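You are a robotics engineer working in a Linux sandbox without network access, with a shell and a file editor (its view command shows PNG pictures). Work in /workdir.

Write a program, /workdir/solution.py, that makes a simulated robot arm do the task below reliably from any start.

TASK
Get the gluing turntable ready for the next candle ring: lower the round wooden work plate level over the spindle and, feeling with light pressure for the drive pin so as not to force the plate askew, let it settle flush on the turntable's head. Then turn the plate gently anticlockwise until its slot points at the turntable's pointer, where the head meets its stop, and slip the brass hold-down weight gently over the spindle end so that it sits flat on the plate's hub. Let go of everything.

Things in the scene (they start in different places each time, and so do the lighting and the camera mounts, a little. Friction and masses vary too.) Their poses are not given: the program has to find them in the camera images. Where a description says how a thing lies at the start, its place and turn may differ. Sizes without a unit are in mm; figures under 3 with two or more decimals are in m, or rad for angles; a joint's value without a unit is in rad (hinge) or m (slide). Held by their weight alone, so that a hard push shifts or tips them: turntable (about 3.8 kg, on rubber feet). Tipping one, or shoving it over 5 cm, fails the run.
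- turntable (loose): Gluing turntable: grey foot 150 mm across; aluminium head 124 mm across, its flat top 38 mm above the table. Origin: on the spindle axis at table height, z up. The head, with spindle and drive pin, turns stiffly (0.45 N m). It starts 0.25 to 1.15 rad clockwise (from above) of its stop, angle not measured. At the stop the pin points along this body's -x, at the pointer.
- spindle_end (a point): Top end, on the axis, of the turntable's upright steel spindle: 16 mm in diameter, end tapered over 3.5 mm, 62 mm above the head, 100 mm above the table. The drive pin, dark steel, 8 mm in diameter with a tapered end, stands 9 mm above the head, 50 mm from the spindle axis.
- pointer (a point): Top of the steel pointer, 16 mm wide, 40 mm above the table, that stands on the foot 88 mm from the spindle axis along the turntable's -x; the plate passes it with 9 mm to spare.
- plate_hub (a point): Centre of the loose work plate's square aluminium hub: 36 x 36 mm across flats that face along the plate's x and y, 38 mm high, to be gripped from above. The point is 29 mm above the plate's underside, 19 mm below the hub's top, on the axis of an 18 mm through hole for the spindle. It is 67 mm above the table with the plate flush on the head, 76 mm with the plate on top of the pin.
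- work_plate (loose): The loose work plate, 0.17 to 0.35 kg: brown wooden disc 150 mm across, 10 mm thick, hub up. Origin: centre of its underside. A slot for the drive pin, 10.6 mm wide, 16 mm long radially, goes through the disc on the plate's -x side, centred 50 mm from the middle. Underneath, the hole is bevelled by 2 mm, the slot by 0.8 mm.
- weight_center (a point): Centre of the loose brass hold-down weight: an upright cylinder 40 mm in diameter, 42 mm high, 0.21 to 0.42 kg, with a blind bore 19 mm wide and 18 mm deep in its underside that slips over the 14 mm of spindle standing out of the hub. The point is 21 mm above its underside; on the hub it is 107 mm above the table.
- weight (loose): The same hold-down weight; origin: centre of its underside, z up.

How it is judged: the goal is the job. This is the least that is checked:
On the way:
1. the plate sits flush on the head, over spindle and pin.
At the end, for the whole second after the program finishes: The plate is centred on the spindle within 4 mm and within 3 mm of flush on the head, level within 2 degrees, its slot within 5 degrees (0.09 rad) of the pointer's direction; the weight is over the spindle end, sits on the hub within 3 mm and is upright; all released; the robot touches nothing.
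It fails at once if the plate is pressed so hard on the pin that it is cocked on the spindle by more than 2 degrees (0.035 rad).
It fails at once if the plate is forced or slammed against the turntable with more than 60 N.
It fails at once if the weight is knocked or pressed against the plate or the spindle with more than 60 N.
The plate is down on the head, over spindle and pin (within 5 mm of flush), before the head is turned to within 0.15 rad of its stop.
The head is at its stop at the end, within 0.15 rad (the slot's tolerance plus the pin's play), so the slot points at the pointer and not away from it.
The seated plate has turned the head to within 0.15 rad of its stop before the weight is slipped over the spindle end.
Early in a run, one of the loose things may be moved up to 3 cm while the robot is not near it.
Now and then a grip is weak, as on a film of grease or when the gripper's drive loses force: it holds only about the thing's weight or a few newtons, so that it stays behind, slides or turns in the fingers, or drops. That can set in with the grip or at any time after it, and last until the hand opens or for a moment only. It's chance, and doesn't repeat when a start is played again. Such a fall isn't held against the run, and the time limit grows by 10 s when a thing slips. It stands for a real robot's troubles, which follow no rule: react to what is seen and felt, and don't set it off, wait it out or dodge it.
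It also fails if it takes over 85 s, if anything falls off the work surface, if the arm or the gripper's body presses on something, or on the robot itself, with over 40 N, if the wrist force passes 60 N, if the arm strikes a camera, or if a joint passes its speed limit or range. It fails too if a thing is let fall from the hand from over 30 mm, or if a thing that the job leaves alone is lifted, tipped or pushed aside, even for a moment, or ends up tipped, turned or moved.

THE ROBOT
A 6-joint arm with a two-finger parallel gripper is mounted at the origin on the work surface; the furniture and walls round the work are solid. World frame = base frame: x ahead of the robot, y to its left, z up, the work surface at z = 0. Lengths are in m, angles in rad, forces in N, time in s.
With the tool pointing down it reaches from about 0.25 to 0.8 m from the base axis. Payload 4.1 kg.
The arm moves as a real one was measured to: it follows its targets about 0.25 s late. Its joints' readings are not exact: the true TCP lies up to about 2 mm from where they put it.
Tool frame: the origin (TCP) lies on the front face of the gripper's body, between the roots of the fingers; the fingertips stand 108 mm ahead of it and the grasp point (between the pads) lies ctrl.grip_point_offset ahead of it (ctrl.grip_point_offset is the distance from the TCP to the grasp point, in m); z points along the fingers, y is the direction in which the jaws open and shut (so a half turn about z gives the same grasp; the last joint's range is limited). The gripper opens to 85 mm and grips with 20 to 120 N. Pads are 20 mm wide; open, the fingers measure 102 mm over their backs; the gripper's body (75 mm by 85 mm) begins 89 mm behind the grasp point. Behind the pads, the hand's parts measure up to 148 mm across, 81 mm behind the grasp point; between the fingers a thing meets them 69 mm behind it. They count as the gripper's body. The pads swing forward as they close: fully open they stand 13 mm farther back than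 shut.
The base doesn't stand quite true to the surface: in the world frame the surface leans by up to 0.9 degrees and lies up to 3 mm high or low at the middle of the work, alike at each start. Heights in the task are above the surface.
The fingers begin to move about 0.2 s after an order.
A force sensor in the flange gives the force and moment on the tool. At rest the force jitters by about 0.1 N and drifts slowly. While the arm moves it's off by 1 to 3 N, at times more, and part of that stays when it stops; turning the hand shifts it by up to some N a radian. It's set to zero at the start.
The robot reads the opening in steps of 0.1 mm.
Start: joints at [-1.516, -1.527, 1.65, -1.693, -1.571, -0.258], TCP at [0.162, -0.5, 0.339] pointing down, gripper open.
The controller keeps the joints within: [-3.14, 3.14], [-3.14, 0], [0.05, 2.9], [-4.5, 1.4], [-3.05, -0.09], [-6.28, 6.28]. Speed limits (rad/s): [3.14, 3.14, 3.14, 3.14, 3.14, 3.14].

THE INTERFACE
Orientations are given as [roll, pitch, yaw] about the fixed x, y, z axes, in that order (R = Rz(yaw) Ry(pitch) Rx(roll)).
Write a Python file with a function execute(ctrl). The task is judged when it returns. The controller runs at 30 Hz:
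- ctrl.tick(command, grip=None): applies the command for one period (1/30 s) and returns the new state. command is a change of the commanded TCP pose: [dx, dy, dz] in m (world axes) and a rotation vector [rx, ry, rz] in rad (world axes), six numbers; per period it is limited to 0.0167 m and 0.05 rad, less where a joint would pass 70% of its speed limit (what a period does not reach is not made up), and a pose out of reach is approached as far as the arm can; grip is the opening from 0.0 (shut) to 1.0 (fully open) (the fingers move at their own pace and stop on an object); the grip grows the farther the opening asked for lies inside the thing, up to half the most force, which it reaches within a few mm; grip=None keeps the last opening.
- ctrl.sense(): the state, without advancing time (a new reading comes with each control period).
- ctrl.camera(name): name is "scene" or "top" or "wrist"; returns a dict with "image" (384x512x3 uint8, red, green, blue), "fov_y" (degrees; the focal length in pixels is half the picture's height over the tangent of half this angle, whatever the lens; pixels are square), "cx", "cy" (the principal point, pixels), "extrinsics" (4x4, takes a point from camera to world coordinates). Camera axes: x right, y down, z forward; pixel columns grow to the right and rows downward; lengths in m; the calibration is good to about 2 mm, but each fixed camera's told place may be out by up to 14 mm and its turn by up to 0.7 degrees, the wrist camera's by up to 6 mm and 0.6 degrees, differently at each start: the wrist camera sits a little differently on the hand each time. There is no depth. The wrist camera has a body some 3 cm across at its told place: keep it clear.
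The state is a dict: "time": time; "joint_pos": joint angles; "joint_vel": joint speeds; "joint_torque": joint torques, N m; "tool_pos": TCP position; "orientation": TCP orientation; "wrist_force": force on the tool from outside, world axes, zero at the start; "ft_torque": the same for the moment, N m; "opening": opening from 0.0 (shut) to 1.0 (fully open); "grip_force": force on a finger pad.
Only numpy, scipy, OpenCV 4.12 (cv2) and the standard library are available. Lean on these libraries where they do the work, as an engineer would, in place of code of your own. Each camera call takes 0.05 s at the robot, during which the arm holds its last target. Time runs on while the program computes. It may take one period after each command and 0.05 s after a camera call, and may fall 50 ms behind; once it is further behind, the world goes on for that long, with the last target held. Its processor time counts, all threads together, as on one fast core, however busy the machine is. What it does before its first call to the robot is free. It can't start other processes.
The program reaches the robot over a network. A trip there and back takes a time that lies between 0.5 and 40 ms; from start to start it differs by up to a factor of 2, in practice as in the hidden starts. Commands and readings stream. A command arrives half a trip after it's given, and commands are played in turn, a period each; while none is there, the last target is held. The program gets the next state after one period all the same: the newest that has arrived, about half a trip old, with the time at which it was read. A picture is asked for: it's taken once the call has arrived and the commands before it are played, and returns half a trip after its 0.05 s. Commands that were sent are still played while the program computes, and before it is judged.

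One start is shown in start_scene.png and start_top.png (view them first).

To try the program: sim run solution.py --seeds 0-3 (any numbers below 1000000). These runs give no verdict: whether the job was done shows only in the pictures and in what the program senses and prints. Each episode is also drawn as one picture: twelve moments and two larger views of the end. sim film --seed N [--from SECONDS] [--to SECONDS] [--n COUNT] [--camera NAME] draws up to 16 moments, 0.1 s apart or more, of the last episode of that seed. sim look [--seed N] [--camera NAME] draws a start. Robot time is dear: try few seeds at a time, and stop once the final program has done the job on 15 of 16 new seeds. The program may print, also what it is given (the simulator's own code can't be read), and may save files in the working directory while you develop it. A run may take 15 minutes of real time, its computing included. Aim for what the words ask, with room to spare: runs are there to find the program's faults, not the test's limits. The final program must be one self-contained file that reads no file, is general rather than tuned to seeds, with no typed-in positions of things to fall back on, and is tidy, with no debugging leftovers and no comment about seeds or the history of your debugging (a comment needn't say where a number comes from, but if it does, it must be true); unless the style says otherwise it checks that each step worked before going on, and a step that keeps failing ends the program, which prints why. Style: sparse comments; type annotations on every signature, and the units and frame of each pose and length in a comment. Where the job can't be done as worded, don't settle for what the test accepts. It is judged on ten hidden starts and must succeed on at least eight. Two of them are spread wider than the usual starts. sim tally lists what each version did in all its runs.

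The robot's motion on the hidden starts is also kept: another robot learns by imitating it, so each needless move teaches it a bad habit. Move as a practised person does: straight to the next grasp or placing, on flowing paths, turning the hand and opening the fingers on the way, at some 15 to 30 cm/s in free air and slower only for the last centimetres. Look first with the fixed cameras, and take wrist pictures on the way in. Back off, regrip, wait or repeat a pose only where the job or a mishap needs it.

View /workdir/start_scene.png

View /workdir/start_top.png

```bash
cd /workdir; ls -la; sim --help; sim run --help; sim look --help; sim film --help; nproc; python3 -c "import cv2,scipy,numpy;print(cv2.__version__,scipy.__version__,numpy.__version__)"
```

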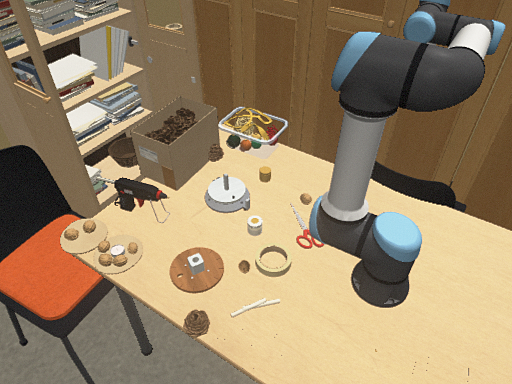

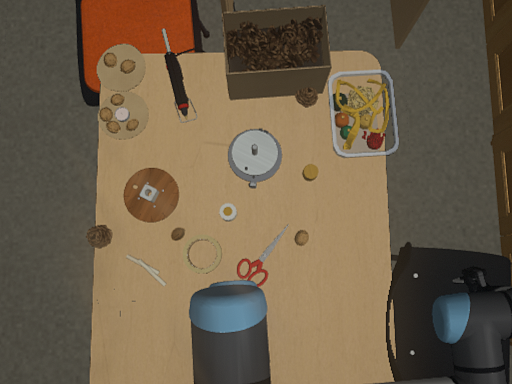

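```text
total 608
drwxr-xr-x  3 agent agent   4096 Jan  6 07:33 .
drwxr-xr-x 23 root  root    4096 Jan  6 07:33 ..
drwxr-xr-x  2 agent agent   4096 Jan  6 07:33 pics
-rw-r--r--  1 agent agent 358854 Jan  1  1970 start_scene.png
-rw-r--r--  1 agent agent 246320 Jan  1  1970 start_top.png
usage: sim [-h] {run,look,film,tally} ...

positional arguments:
  {run,look,film,tally}

options:
  -h, --help            show this help message and exit
usage: sim run [-h] [--seeds SEEDS] [--film] program

positional arguments:
  program

options:
  -h, --help     show this help message and exit
  --seeds SEEDS
  --film
usage: sim look [-h] [--seed SEED] [--camera CAMERA]

options:
  -h, --help       show this help message and exit
  --seed SEED
  --camera CAMERA
usage: sim film [-h] [--seed SEED] [--from START] [--to STOP] [--n N]
                [--camera CAMERA]

options:
  -h, --help       show this help message and exit
  --seed SEED
  --from START
  --to STOP
  --n N
  --camera CAMERA
4
4.12.0 1.16.1 2.3.5
```

```bash
cd /workdir; mkdir -p d; cat > cap.py <<'E'
import pickle, time, numpy as np, os
def execute(ctrl):
    s=ctrl.sense(); print(s, ctrl.grip_point_offset, [a for a in dir(ctrl) if a[0]!='_'])
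    d={n:ctrl.camera(n) for n in ('scene','top','wrist')}
    for n in d: print(n,{k:v for k,v in d[n].items() if k!='image'})
    d['s']=s
    k=len([f for f in os.listdir('d') if f.startswith('cap')])
    pickle.dump(d,open('d/cap%d_%d.pkl'%(k,int(time.time()*1000)%100000),'wb'))
E
sim run cap.py --seeds 0-0; ls d pics; for s in 1 2 3 4 5 6; do sim look --seed $s --camera top; done
```

```text
seed 0: ran (1.48 s)
  peaks (forces smoothed over 0.04 s; joint_speed as a share of its limit): {'wrist_N': 0.02, 'joint_speed': 0.0}
  printed:
    {'time': 0.0, 'joint_pos': array([-1.516128, -1.52712 ,  1.649652, -1.693188, -1.5708  , -0.258168]), 'joint_vel': array([ 5.15782306e-04, -3.66529983e-04, -5.29090303e-04, -6.54197961e-04,
            1.52718144e-04, -6.68988454e-05]), 'joint_torque': array([ 2.26365915e-01, -2.48313445e+01, -2.29704232e+01, -2.54044015e+00,
            9.97498976e-03,  7.34786134e-03]), 'tool_pos': array([ 0.16153431, -0.4995091 ,  0.33884222]), 'orientation': array([-3.14156038e+00,  1.36614075e-04, -1.25796000e+00]), 'wrist_force': array([0., 0., 0.]), 'ft_torque': array([-4.46164073e-05, -6.27767104e-04,  3.79742850e-04]), 'grip_force': 0.0, 'opening': 0.9994145199063231} 0.0889 ['IKError', 'camera', 'grip_point_offset', 'sense', 'tick']
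    scene {'fov_y': 51.393047188302305, 'cx': 253.74863634847392, 'cy': 187.3316865645672, 'extrinsics': array([[-0.8538962 , -0.34546675,  0.38924799, -0.0580105 ],
           [-0.52032144,  0.58286446, -0.62412709,  0.69621057],
           [-0.01126366, -0.73547383, -0.67745951,  0.89711072],
           [ 0.        ,  0.        ,  0.        ,  1.        ]])}
    top {'fov_y': 40.891679347543224, 'cx': 256.21908787609897, 'cy': 193.16090126654856, 'extrinsics': array([[-3.06990825e-03, -9.87302597e-01,  1.58821152e-01,
             2.45259276e-01],
           [-9.99994405e-01,  2.81995069e-03, -1.79917114e-03,
            -2.15304785e-02],
           [ 1.32845852e-03, -1.58825787e-01, -9.87305730e-01,
             1.38636035e+00],
           [ 0.00000000e+00,  0.00000000e+00,  0.00000000e+00,
             1.00000000e+00]])}
    wrist {'fov_y': 52.79334347290507, 'cx': 262.17479448131013, 'cy': 187.23059218370278, 'extrinsics': array([[-9.51300616e-01, -2.96857299e-01, -8.30835885e-02,
             1.82626732e-01],
           [-3.08264428e-01,  9.16468551e-01,  2.55065556e-01,
            -5.77343941e-01],
           [ 4.25423939e-04,  2.68255736e-01, -9.63347642e-01,
             4.18845376e-01],
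           [ 0.00000000e+00,  0.00000000e+00,  0.00000000e+00,
             1.00000000e+00]])}
1 run
d:
cap0_26057.pkl

pics:
picture: /workdir/pics/look_1.png
picture: /workdir/pics/look_2.png
picture: /workdir/pics/look_3.png
picture: /workdir/pics/look_4.png
picture: /workdir/pics/look_5.png
picture: /workdir/pics/look_6.png
```

```bash
cd /workdir; for s in 7 8 9 10 11 12; do sim look --seed $s --camera top >/dev/null; done; python3 -c "
import cv2,numpy as np
im=[cv2.imread(f'pics/look_{i}.png') for i in range(1,13)]
print(im[0].shape)
cv2.imwrite('m.png',np.vstack([np.hstack(im[i*3:i*3+3]) for i in range(4)]))
import pickle,glob
d=pickle.load(open(glob.glob('d/cap0*')[0],'rb'))
cv2.imwrite('m2.png',np.hstack([cv2.resize(d[n]['image'][...,::-1],None,fx=2,fy=2,interpolation=cv2.INTER_CUBIC) for n in ('top','wrist')]))
"
```

View /workdir/m.png

View /workdir/m2.png

```text
(384, 512, 3)
```

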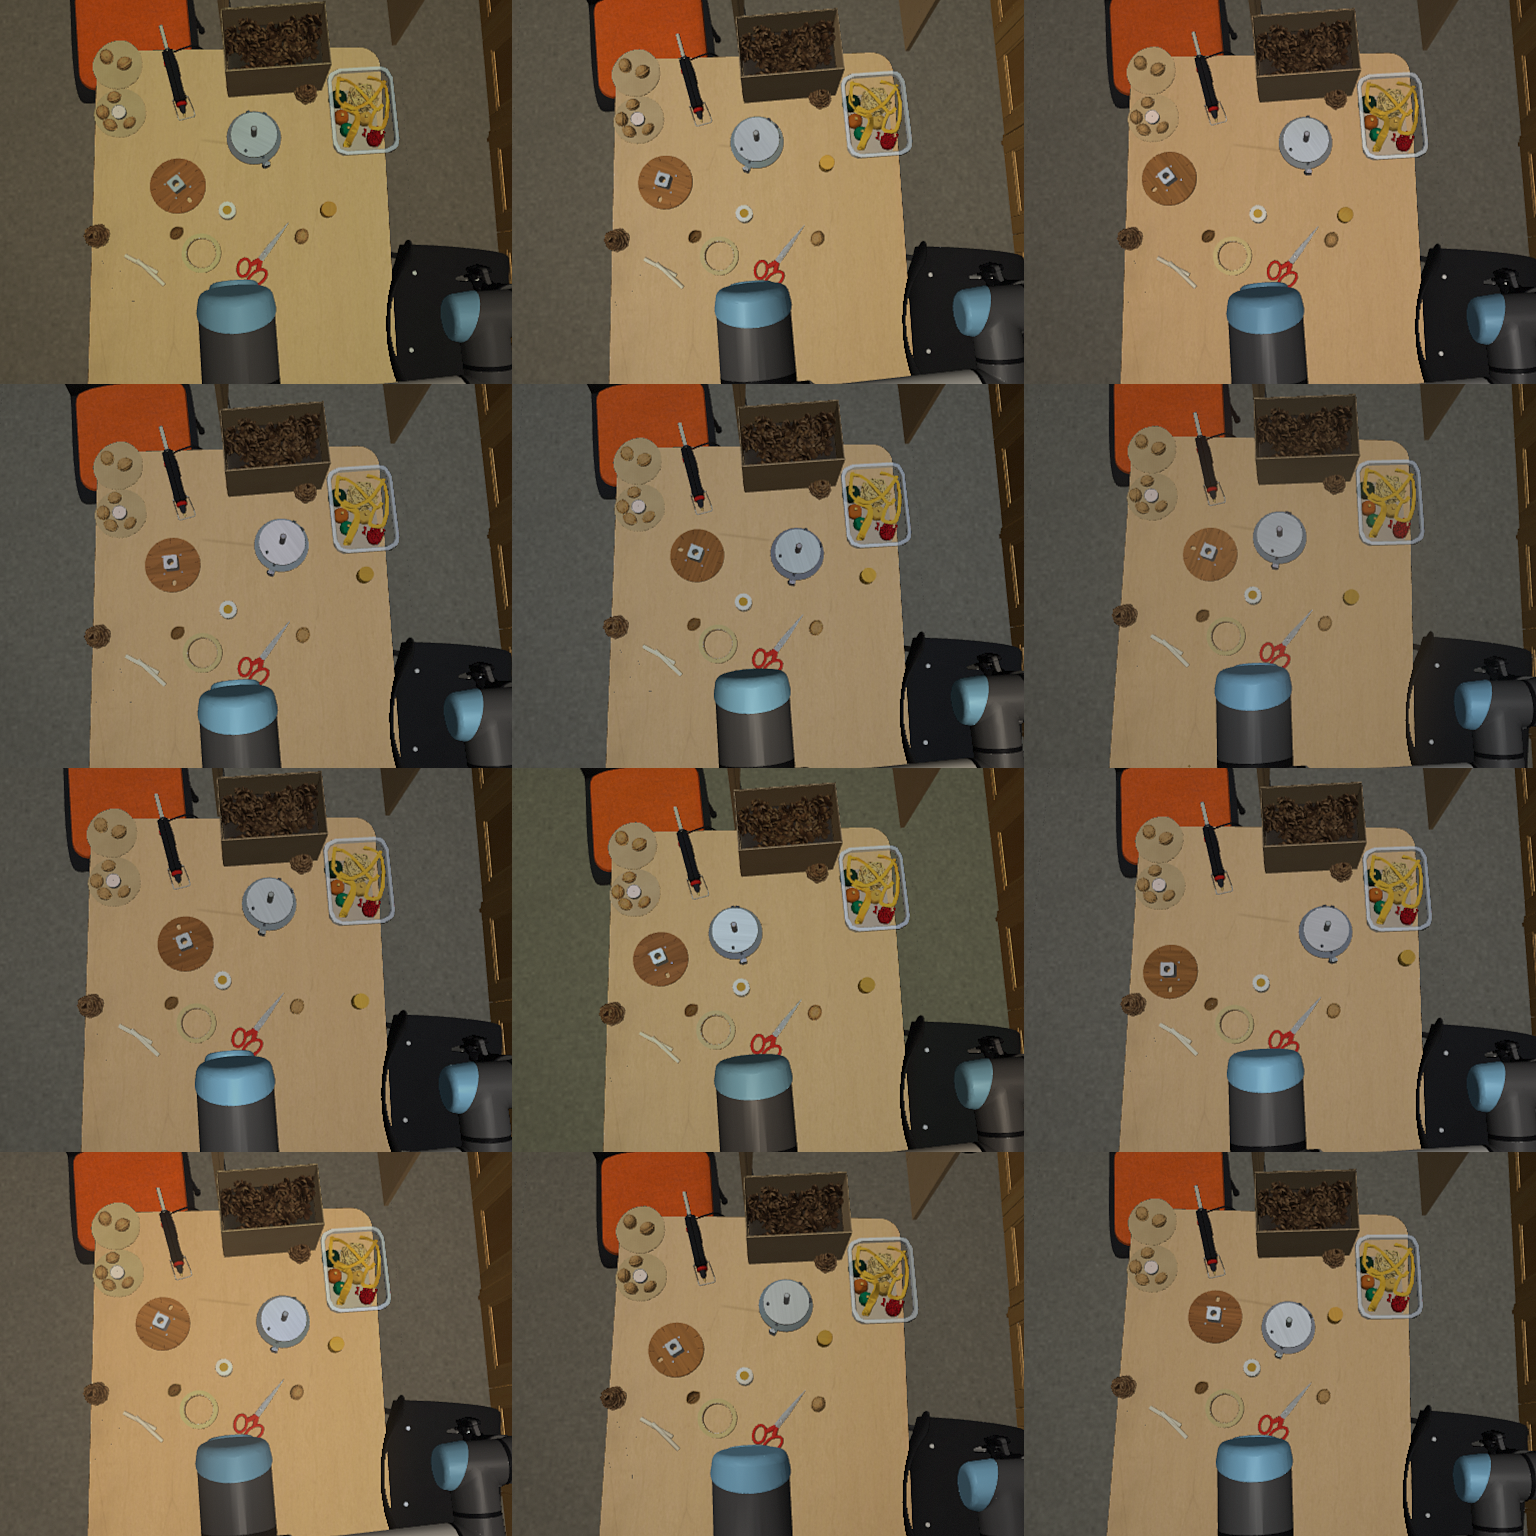

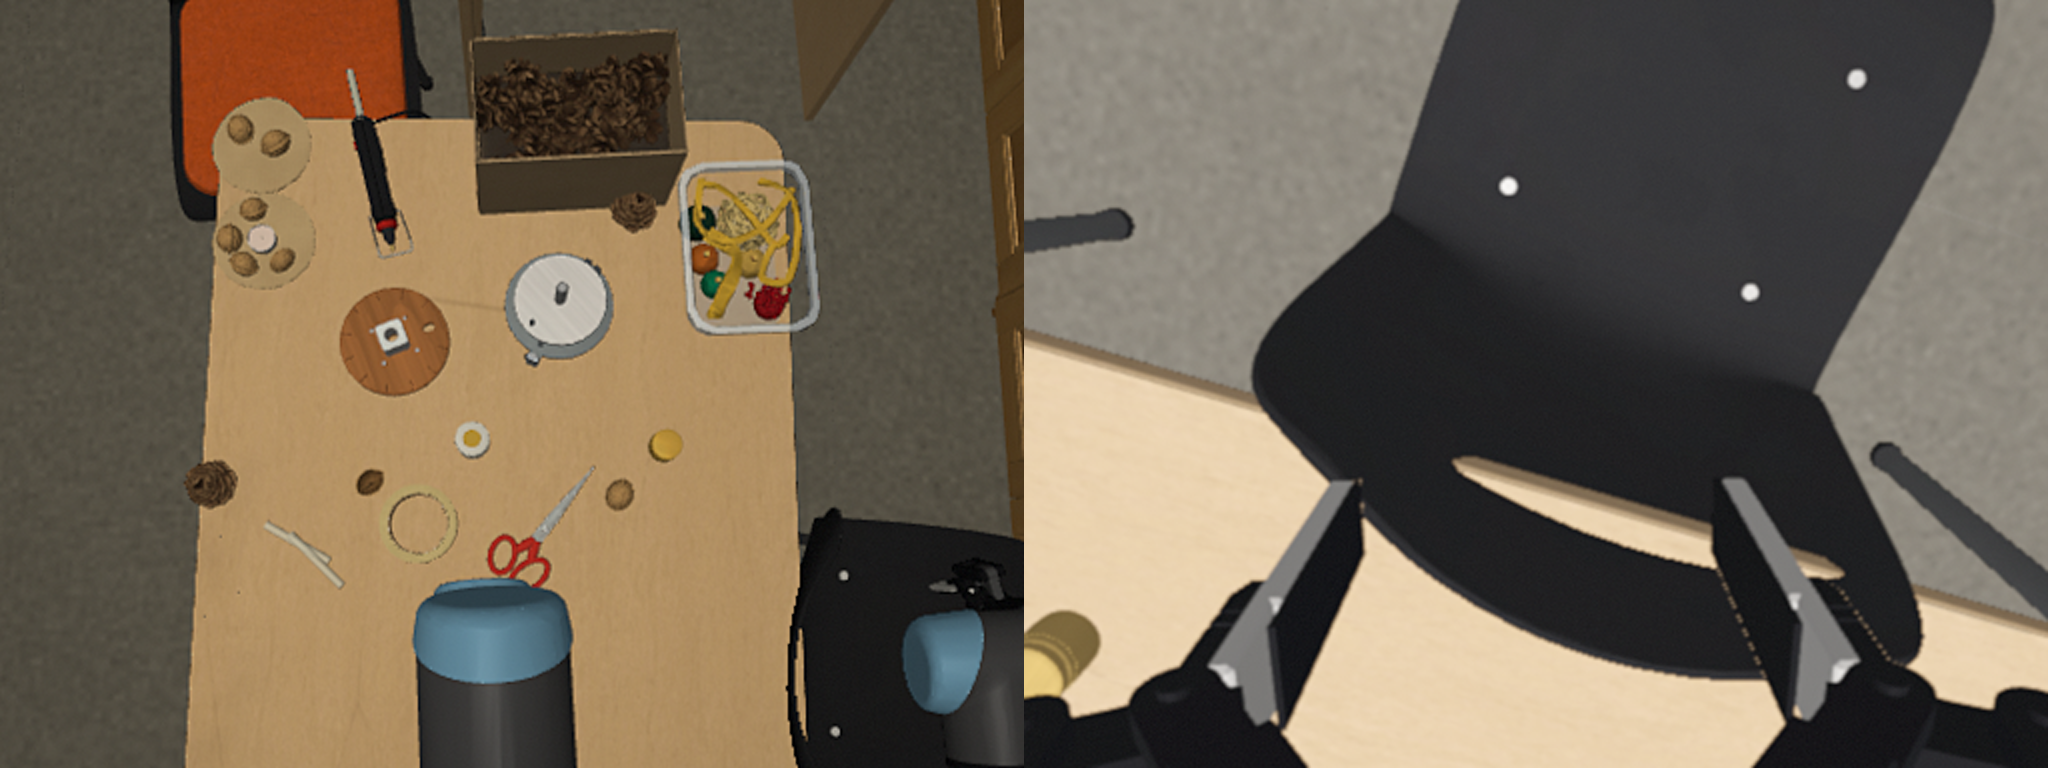

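```bash
cd /workdir; for s in $(seq 13 40); do sim look --seed $s --camera top >/dev/null; done; sim tally; cat > t1.py <<'E'
import cv2,numpy as np,pickle,glob
d=pickle.load(open(glob.glob('d/cap0*')[0],'rb'))
c=d['top']
def proj(c,P):
    E=c['extrinsics'];q=(P-E[:3,3])@E[:3,:3];f=192/np.tan(np.radians(c['fov_y'])/2)
    return q[...,:2]/q[...,2:]*f+[c['cx'],c['cy']]
xs=np.arange(0.85,0.2,-.002);ys=np.arange(.45,-.45,-.002)
P=np.stack([*np.meshgrid(xs,ys,indexing='ij'),np.full((len(xs),len(ys)),.03)],-1)
uv=proj(c,P).astype('f4')
o=[]
for i in range(13,41):
    im=cv2.imread(f'pics/look_{i}.png'); o.append(cv2.remap(im,uv,None,cv2.INTER_LINEAR))
cv2.imwrite('m.png',np.vstack([np.hstack(o[i*4:i*4+4]) for i in range(6)]))
E
python3 t1.py
```

View /workdir/m.png

```text
version 1, cap.py: 1 runs, on seeds 0; peak wrist force 0 N, highest fall 0 mm
The program as it stands hasn't run.
```

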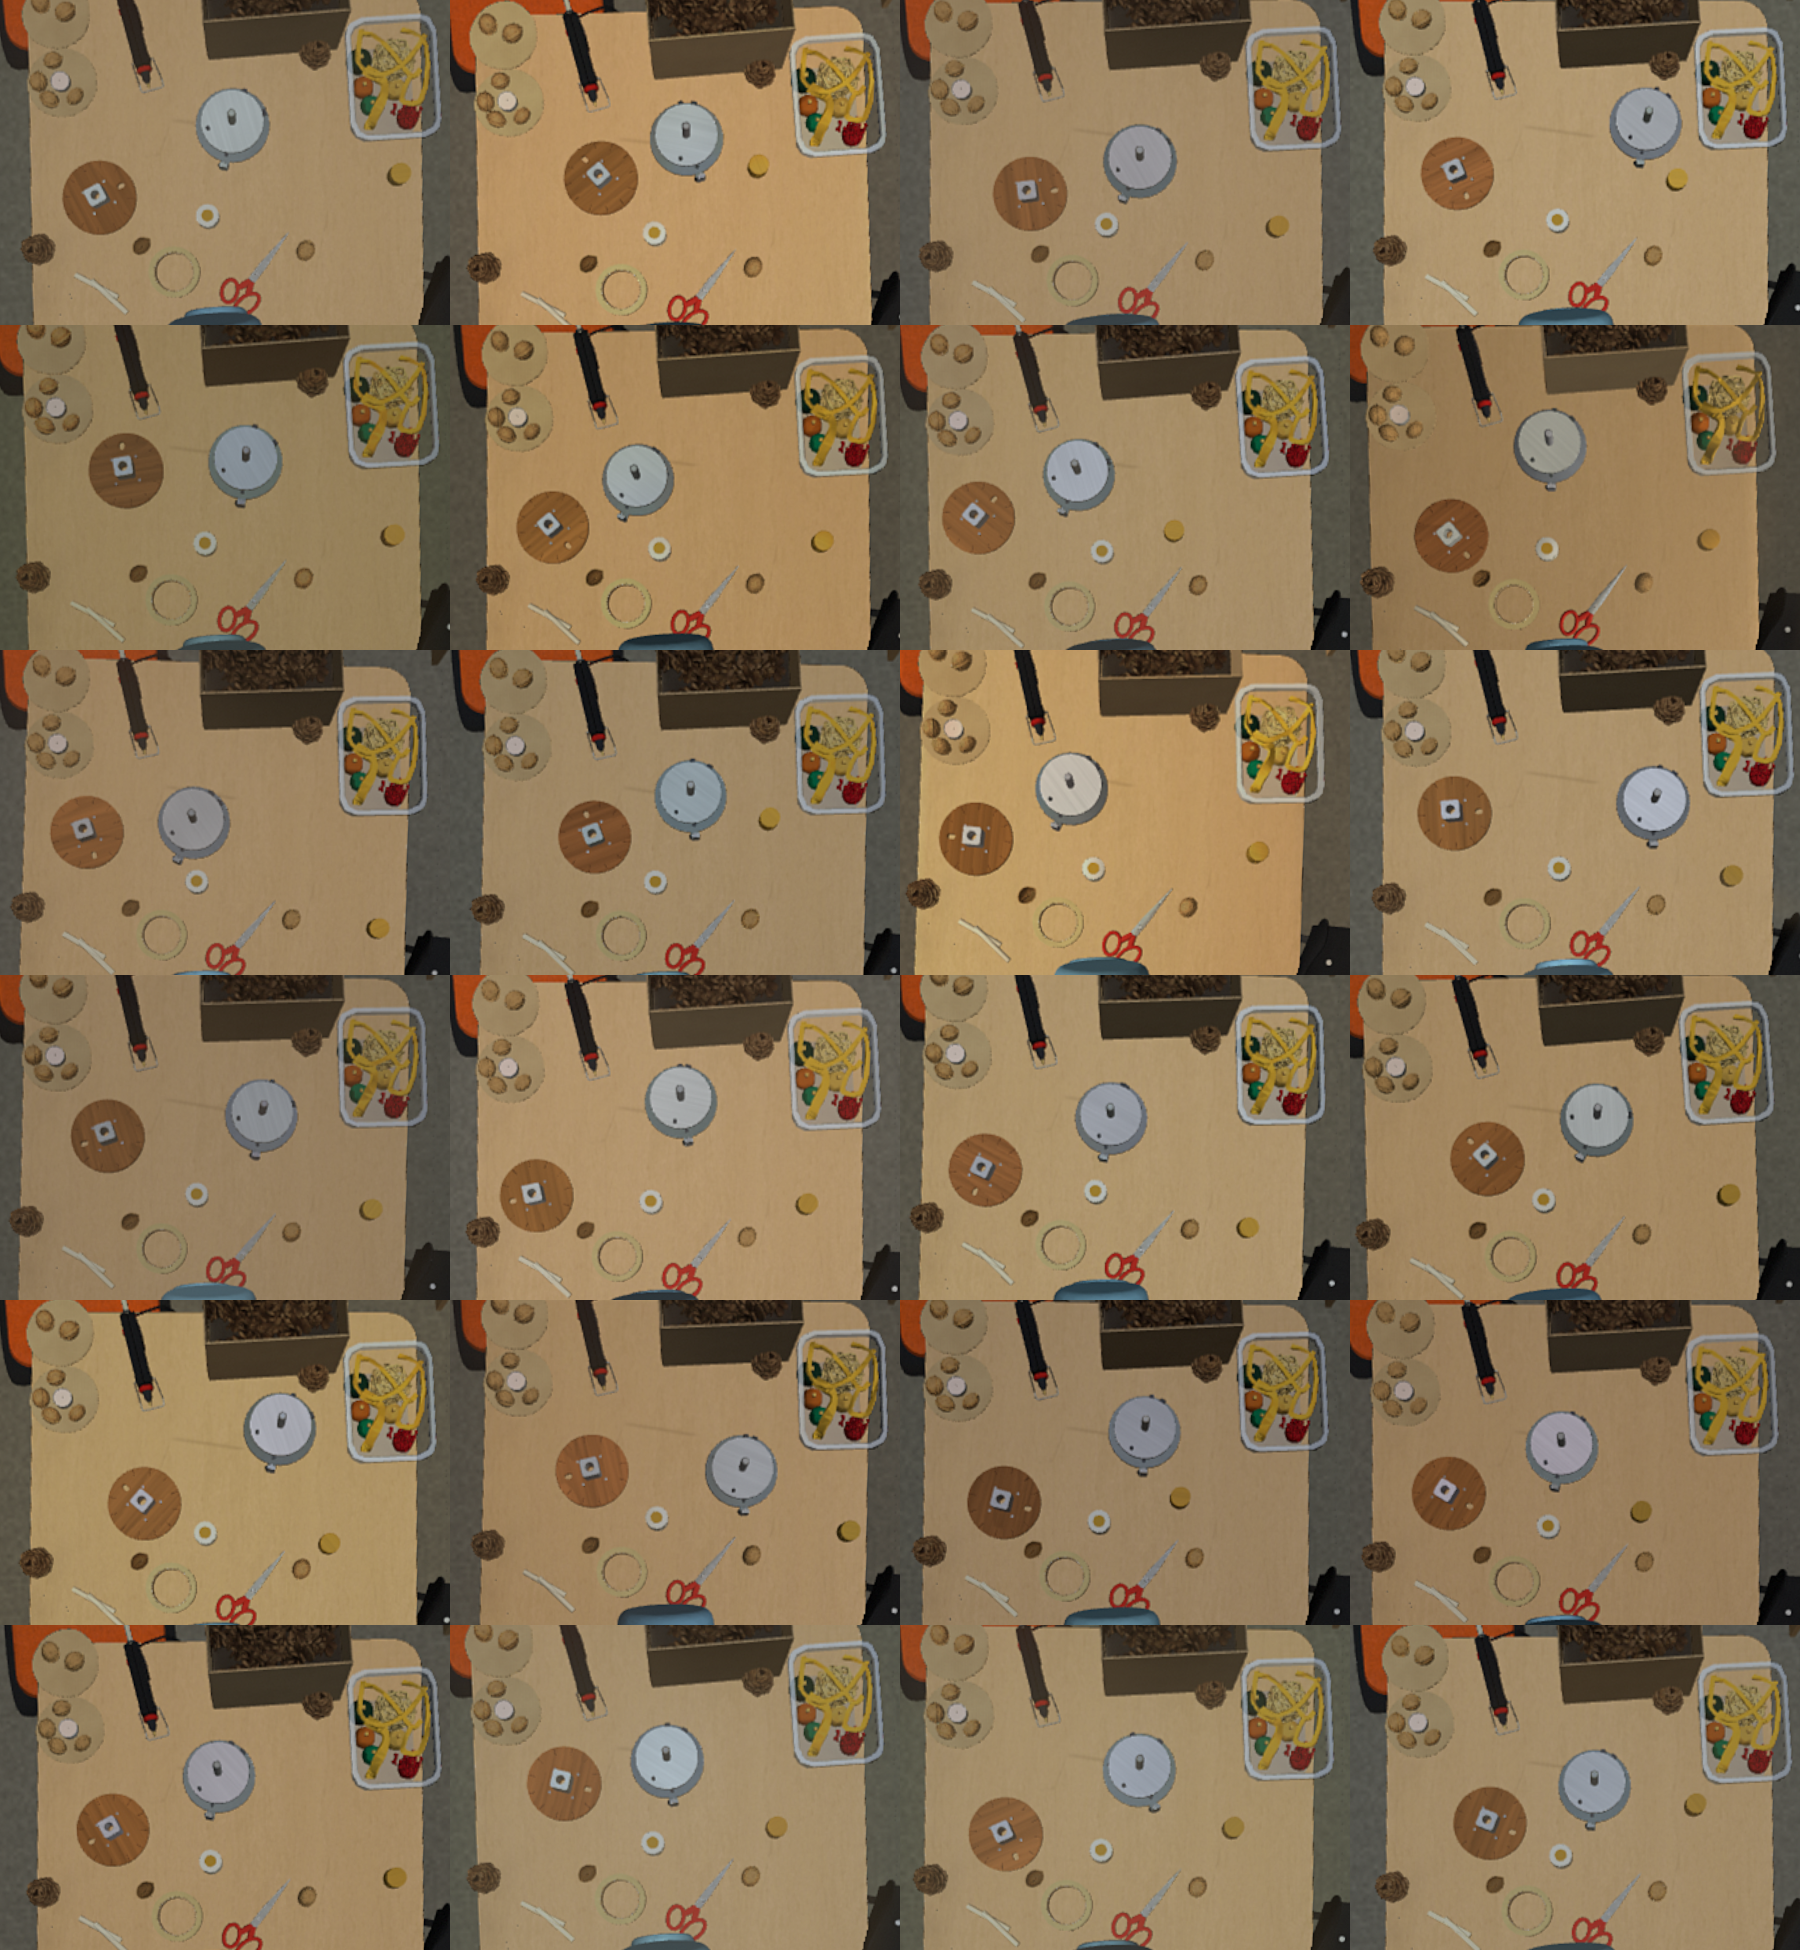

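```bash
cd /workdir; cat >> t1.py <<'E'
def disc(r0,r1,res):
    n=int(r1/res)+1;d=np.hypot(*np.mgrid[-n:n+1,-n:n+1])*res
    k=((d>=r0)&(d<=r1)).astype('f4');return k/k.sum()
res=.002
for i in range(1,41):
    im=cv2.remap(cv2.imread(f'pics/look_{i}.png')[...,::-1].copy(),uv,None,cv2.INTER_LINEAR)
    L=np.log(im.astype('f4')+4)
    ch=np.dstack([L[...,0]-L[...,1],L[...,1]-L[...,2],L[...,1]])
    t=np.median(ch[100:300:4,60:400:4].reshape(-1,3),0);ch-=t
    a,b,l=ch[...,0],ch[...,1],ch[...,2]
    out=[]
    for m,r0,r1,r2,r3 in (((b<-.2)&(l>-.5),0,.06,.09,.1),((a>.1),.03,.072,.08,.09),((b>.25)&(a<.15),0,.017,.032,.042)):
        m=m.astype('f4');s=cv2.filter2D(m,-1,disc(r0,r1,res))-cv2.filter2D(m,-1,disc(r2,r3,res))
        y,x=np.unravel_index(s.argmax(),s.shape);v=s.max();s2=s.copy();cv2.circle(s2,(int(x),int(y)),int(r3/res),0,-1)
        out.append('%.2f/%.2f %s'%(v,s2.max(),np.round(np.median(ch[y-8:y+8,x+(16 if r0 else -8):x+(30 if r0 else 8)].reshape(-1,3),0),2)))
    print(i,np.round(t,2),*out)
E
python3 t1.py
```

```text
1 [0.15 0.42 5.  ] 0.97/0.36 [-0.23 -0.36  0.06] 0.98/0.34 [ 0.27  0.21 -0.58] 1.00/0.63 [ 0.1   0.43 -0.19]
2 [0.17 0.35 5.03] 0.98/0.34 [-0.21 -0.36  0.09] 0.97/0.41 [ 0.21  0.23 -0.47] 1.00/0.63 [ 0.08  0.49 -0.05]
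3 [0.2  0.34 5.  ] 0.98/0.18 [-0.23 -0.37  0.16] 0.96/0.42 [ 0.18  0.23 -0.55] 1.00/0.61 [ 0.04  0.47 -0.14]
4 [0.16 0.3  4.94] 0.98/0.42 [-0.16 -0.34  0.18] 0.98/0.55 [ 0.23  0.23 -0.55] 1.00/0.63 [ 0.07  0.56 -0.17]
5 [0.15 0.28 4.94] 0.98/0.54 [-0.22 -0.31  0.1 ] 0.97/0.55 [ 0.22  0.28 -0.58] 1.00/0.65 [ 0.05  0.56 -0.07]
6 [0.16 0.29 4.9 ] 0.98/0.46 [-0.18 -0.31  0.1 ] 0.97/0.41 [ 0.17  0.2  -0.41] 1.00/0.63 [ 0.04  0.42 -0.15]
7 [0.17 0.31 4.93] 0.97/0.31 [-0.2  -0.33  0.09] 0.98/0.28 [ 0.23  0.26 -0.66] 1.00/0.66 [ 0.04  0.54 -0.05]
8 [0.15 0.33 4.98] 0.98/0.40 [-0.24 -0.37  0.24] 0.97/0.52 [ 0.23  0.18 -0.65] 1.00/0.62 [ 0.05  0.49 -0.2 ]
9 [0.16 0.29 4.93] 0.98/0.47 [-0.17 -0.31  0.08] 0.97/0.46 [ 0.23  0.3  -0.59] 1.00/0.64 [ 0.05  0.53 -0.16]
10 [0.21 0.38 5.06] 0.98/0.16 [-0.24 -0.43  0.17] 0.97/0.46 [ 0.17  0.18 -0.39] 1.00/0.62 [ 0.02  0.44 -0.05]
11 [0.17 0.33 4.98] 0.97/0.19 [-0.19 -0.31  0.1 ] 0.97/0.56 [ 0.22  0.28 -0.51] 1.00/0.65 [ 0.06  0.55 -0.19]
12 [0.17 0.31 4.93] 0.98/0.38 [-0.21 -0.33  0.2 ] 0.97/0.50 [ 0.24  0.25 -0.52] 1.00/0.62 [ 0.09  0.49 -0.08]
13 [0.16 0.29 4.96] 0.98/0.24 [-0.21 -0.3   0.17] 0.97/0.40 [ 0.2   0.21 -0.56] 1.00/0.63 [ 0.05  0.47 -0.12]
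14 [0.22 0.38 5.04] 0.98/0.20 [-0.26 -0.38  0.14] 0.97/0.53 [ 0.17  0.25 -0.5 ] 1.00/0.66 [ 0.02  0.52 -0.07]
15 [0.16 0.29 4.95] 0.98/0.39 [-0.15 -0.31  0.06] 0.98/0.39 [ 0.2   0.17 -0.47] 1.00/0.65 [ 0.07  0.44 -0.13]
16 [0.16 0.29 5.04] 0.97/0.21 [-0.18 -0.32  0.05] 0.97/0.44 [ 0.25  0.24 -0.43] 1.00/0.63 [ 0.05  0.56 -0.05]
17 [0.15 0.34 4.88] 0.98/0.39 [-0.22 -0.39  0.11] 0.97/0.36 [ 0.17  0.12 -0.55] 1.00/0.63 [ 0.07  0.39 -0.09]
18 [0.22 0.39 4.96] 0.98/0.19 [-0.26 -0.38  0.15] 0.96/0.37 [ 0.16  0.27 -0.39] 1.00/0.64 [ 0.03  0.55 -0.07]
19 [0.16 0.31 4.97] 0.98/0.38 [-0.19 -0.35  0.14] 0.97/0.57 [ 0.21  0.2  -0.45] 1.00/0.63 [ 0.07  0.48 -0.09]
20 [0.21 0.37 4.88] 0.99/0.20 [-0.19 -0.29  0.17] 0.98/0.33 [ 0.25  0.21 -0.56] 1.00/0.59 [ 0.08  0.35 -0.1 ]
21 [0.17 0.3  4.92] 0.98/0.35 [-0.16 -0.3   0.01] 0.97/0.46 [ 0.2   0.18 -0.44] 1.00/0.64 [ 0.08  0.55 -0.09]
22 [0.16 0.29 4.93] 0.98/0.36 [-0.24 -0.33  0.13] 0.97/0.52 [ 0.26  0.23 -0.57] 1.00/0.64 [ 0.06  0.56 -0.07]
23 [0.21 0.41 5.04] 0.98/0.22 [-0.17 -0.34  0.17] 0.97/0.39 [ 0.23  0.26 -0.55] 1.00/0.62 [ 0.06  0.53 -0.15]
24 [0.16 0.3  5.  ] 0.98/0.49 [-0.19 -0.36  0.2 ] 0.97/0.41 [ 0.19  0.23 -0.48] 1.00/0.64 [ 0.06  0.41 -0.2 ]
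25 [0.16 0.28 4.87] 0.98/0.62 [-0.18 -0.3   0.1 ] 0.97/0.44 [ 0.19  0.19 -0.51] 1.00/0.61 [ 0.04  0.43 -0.08]
26 [0.18 0.31 5.02] 0.98/0.48 [-0.19 -0.31  0.14] 0.97/0.47 [ 0.19  0.26 -0.48] 1.00/0.63 [ 0.06  0.49 -0.16]
27 [0.16 0.31 5.02] 0.98/0.32 [-0.18 -0.35  0.04] 0.97/0.43 [ 0.25  0.21 -0.51] 1.00/0.62 [ 0.06  0.56 -0.15]
28 [0.18 0.32 4.93] 0.98/0.16 [-0.21 -0.32  0.15] 0.97/0.37 [ 0.23  0.26 -0.59] 1.00/0.64 [ 0.05  0.54 -0.21]
29 [0.16 0.36 5.02] 0.98/0.40 [-0.17 -0.41  0.11] 0.98/0.57 [ 0.21  0.2  -0.46] 1.00/0.62 [ 0.07  0.5  -0.17]
30 [0.19 0.31 4.93] 0.98/0.36 [-0.2  -0.34  0.1 ] 0.97/0.34 [ 0.23  0.19 -0.41] 1.00/0.64 [ 0.03  0.52 -0.15]
31 [0.17 0.28 4.88] 0.97/0.25 [-0.18 -0.34  0.04] 0.97/0.51 [ 0.23  0.22 -0.66] 1.00/0.64 [ 0.09  0.53 -0.19]
32 [0.19 0.3  4.86] 0.98/0.33 [-0.16 -0.37  0.18] 0.98/0.49 [ 0.24  0.27 -0.56] 1.00/0.63 [ 0.06  0.53 -0.24]
33 [0.18 0.32 4.96] 0.98/0.22 [-0.16 -0.36  0.08] 0.97/0.41 [ 0.23  0.28 -0.47] 1.00/0.62 [ 0.07  0.57 -0.19]
34 [0.14 0.27 4.99] 0.98/0.30 [-0.21 -0.31  0.21] 0.98/0.34 [ 0.2   0.17 -0.43] 1.00/0.63 [ 0.09  0.39 -0.16]
35 [0.14 0.29 4.99] 0.98/0.16 [-0.18 -0.35  0.08] 0.98/0.41 [ 0.19  0.17 -0.44] 1.00/0.63 [ 0.05  0.4  -0.16]
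36 [0.15 0.28 4.96] 0.98/0.32 [-0.2  -0.34  0.1 ] 0.97/0.58 [ 0.21  0.22 -0.48] 1.00/0.64 [ 0.06  0.45 -0.17]
37 [0.17 0.32 4.96] 0.98/0.51 [-0.2  -0.34  0.15] 0.97/0.55 [ 0.19  0.3  -0.44] 1.00/0.64 [ 0.1   0.49 -0.26]
38 [0.16 0.3  4.87] 0.98/0.47 [-0.2  -0.31  0.07] 0.97/0.43 [ 0.23  0.21 -0.47] 1.00/0.63 [ 0.06  0.45 -0.14]
39 [0.15 0.29 5.01] 0.98/0.48 [-0.16 -0.36  0.16] 0.97/0.36 [ 0.24  0.25 -0.48] 1.00/0.63 [ 0.09  0.54 -0.05]
40 [0.17 0.3  4.86] 0.98/0.47 [-0.18 -0.33  0.11] 0.98/0.50 [ 0.25  0.18 -0.54] 1.00/0.65 [ 0.08  0.44 -0.11]
```

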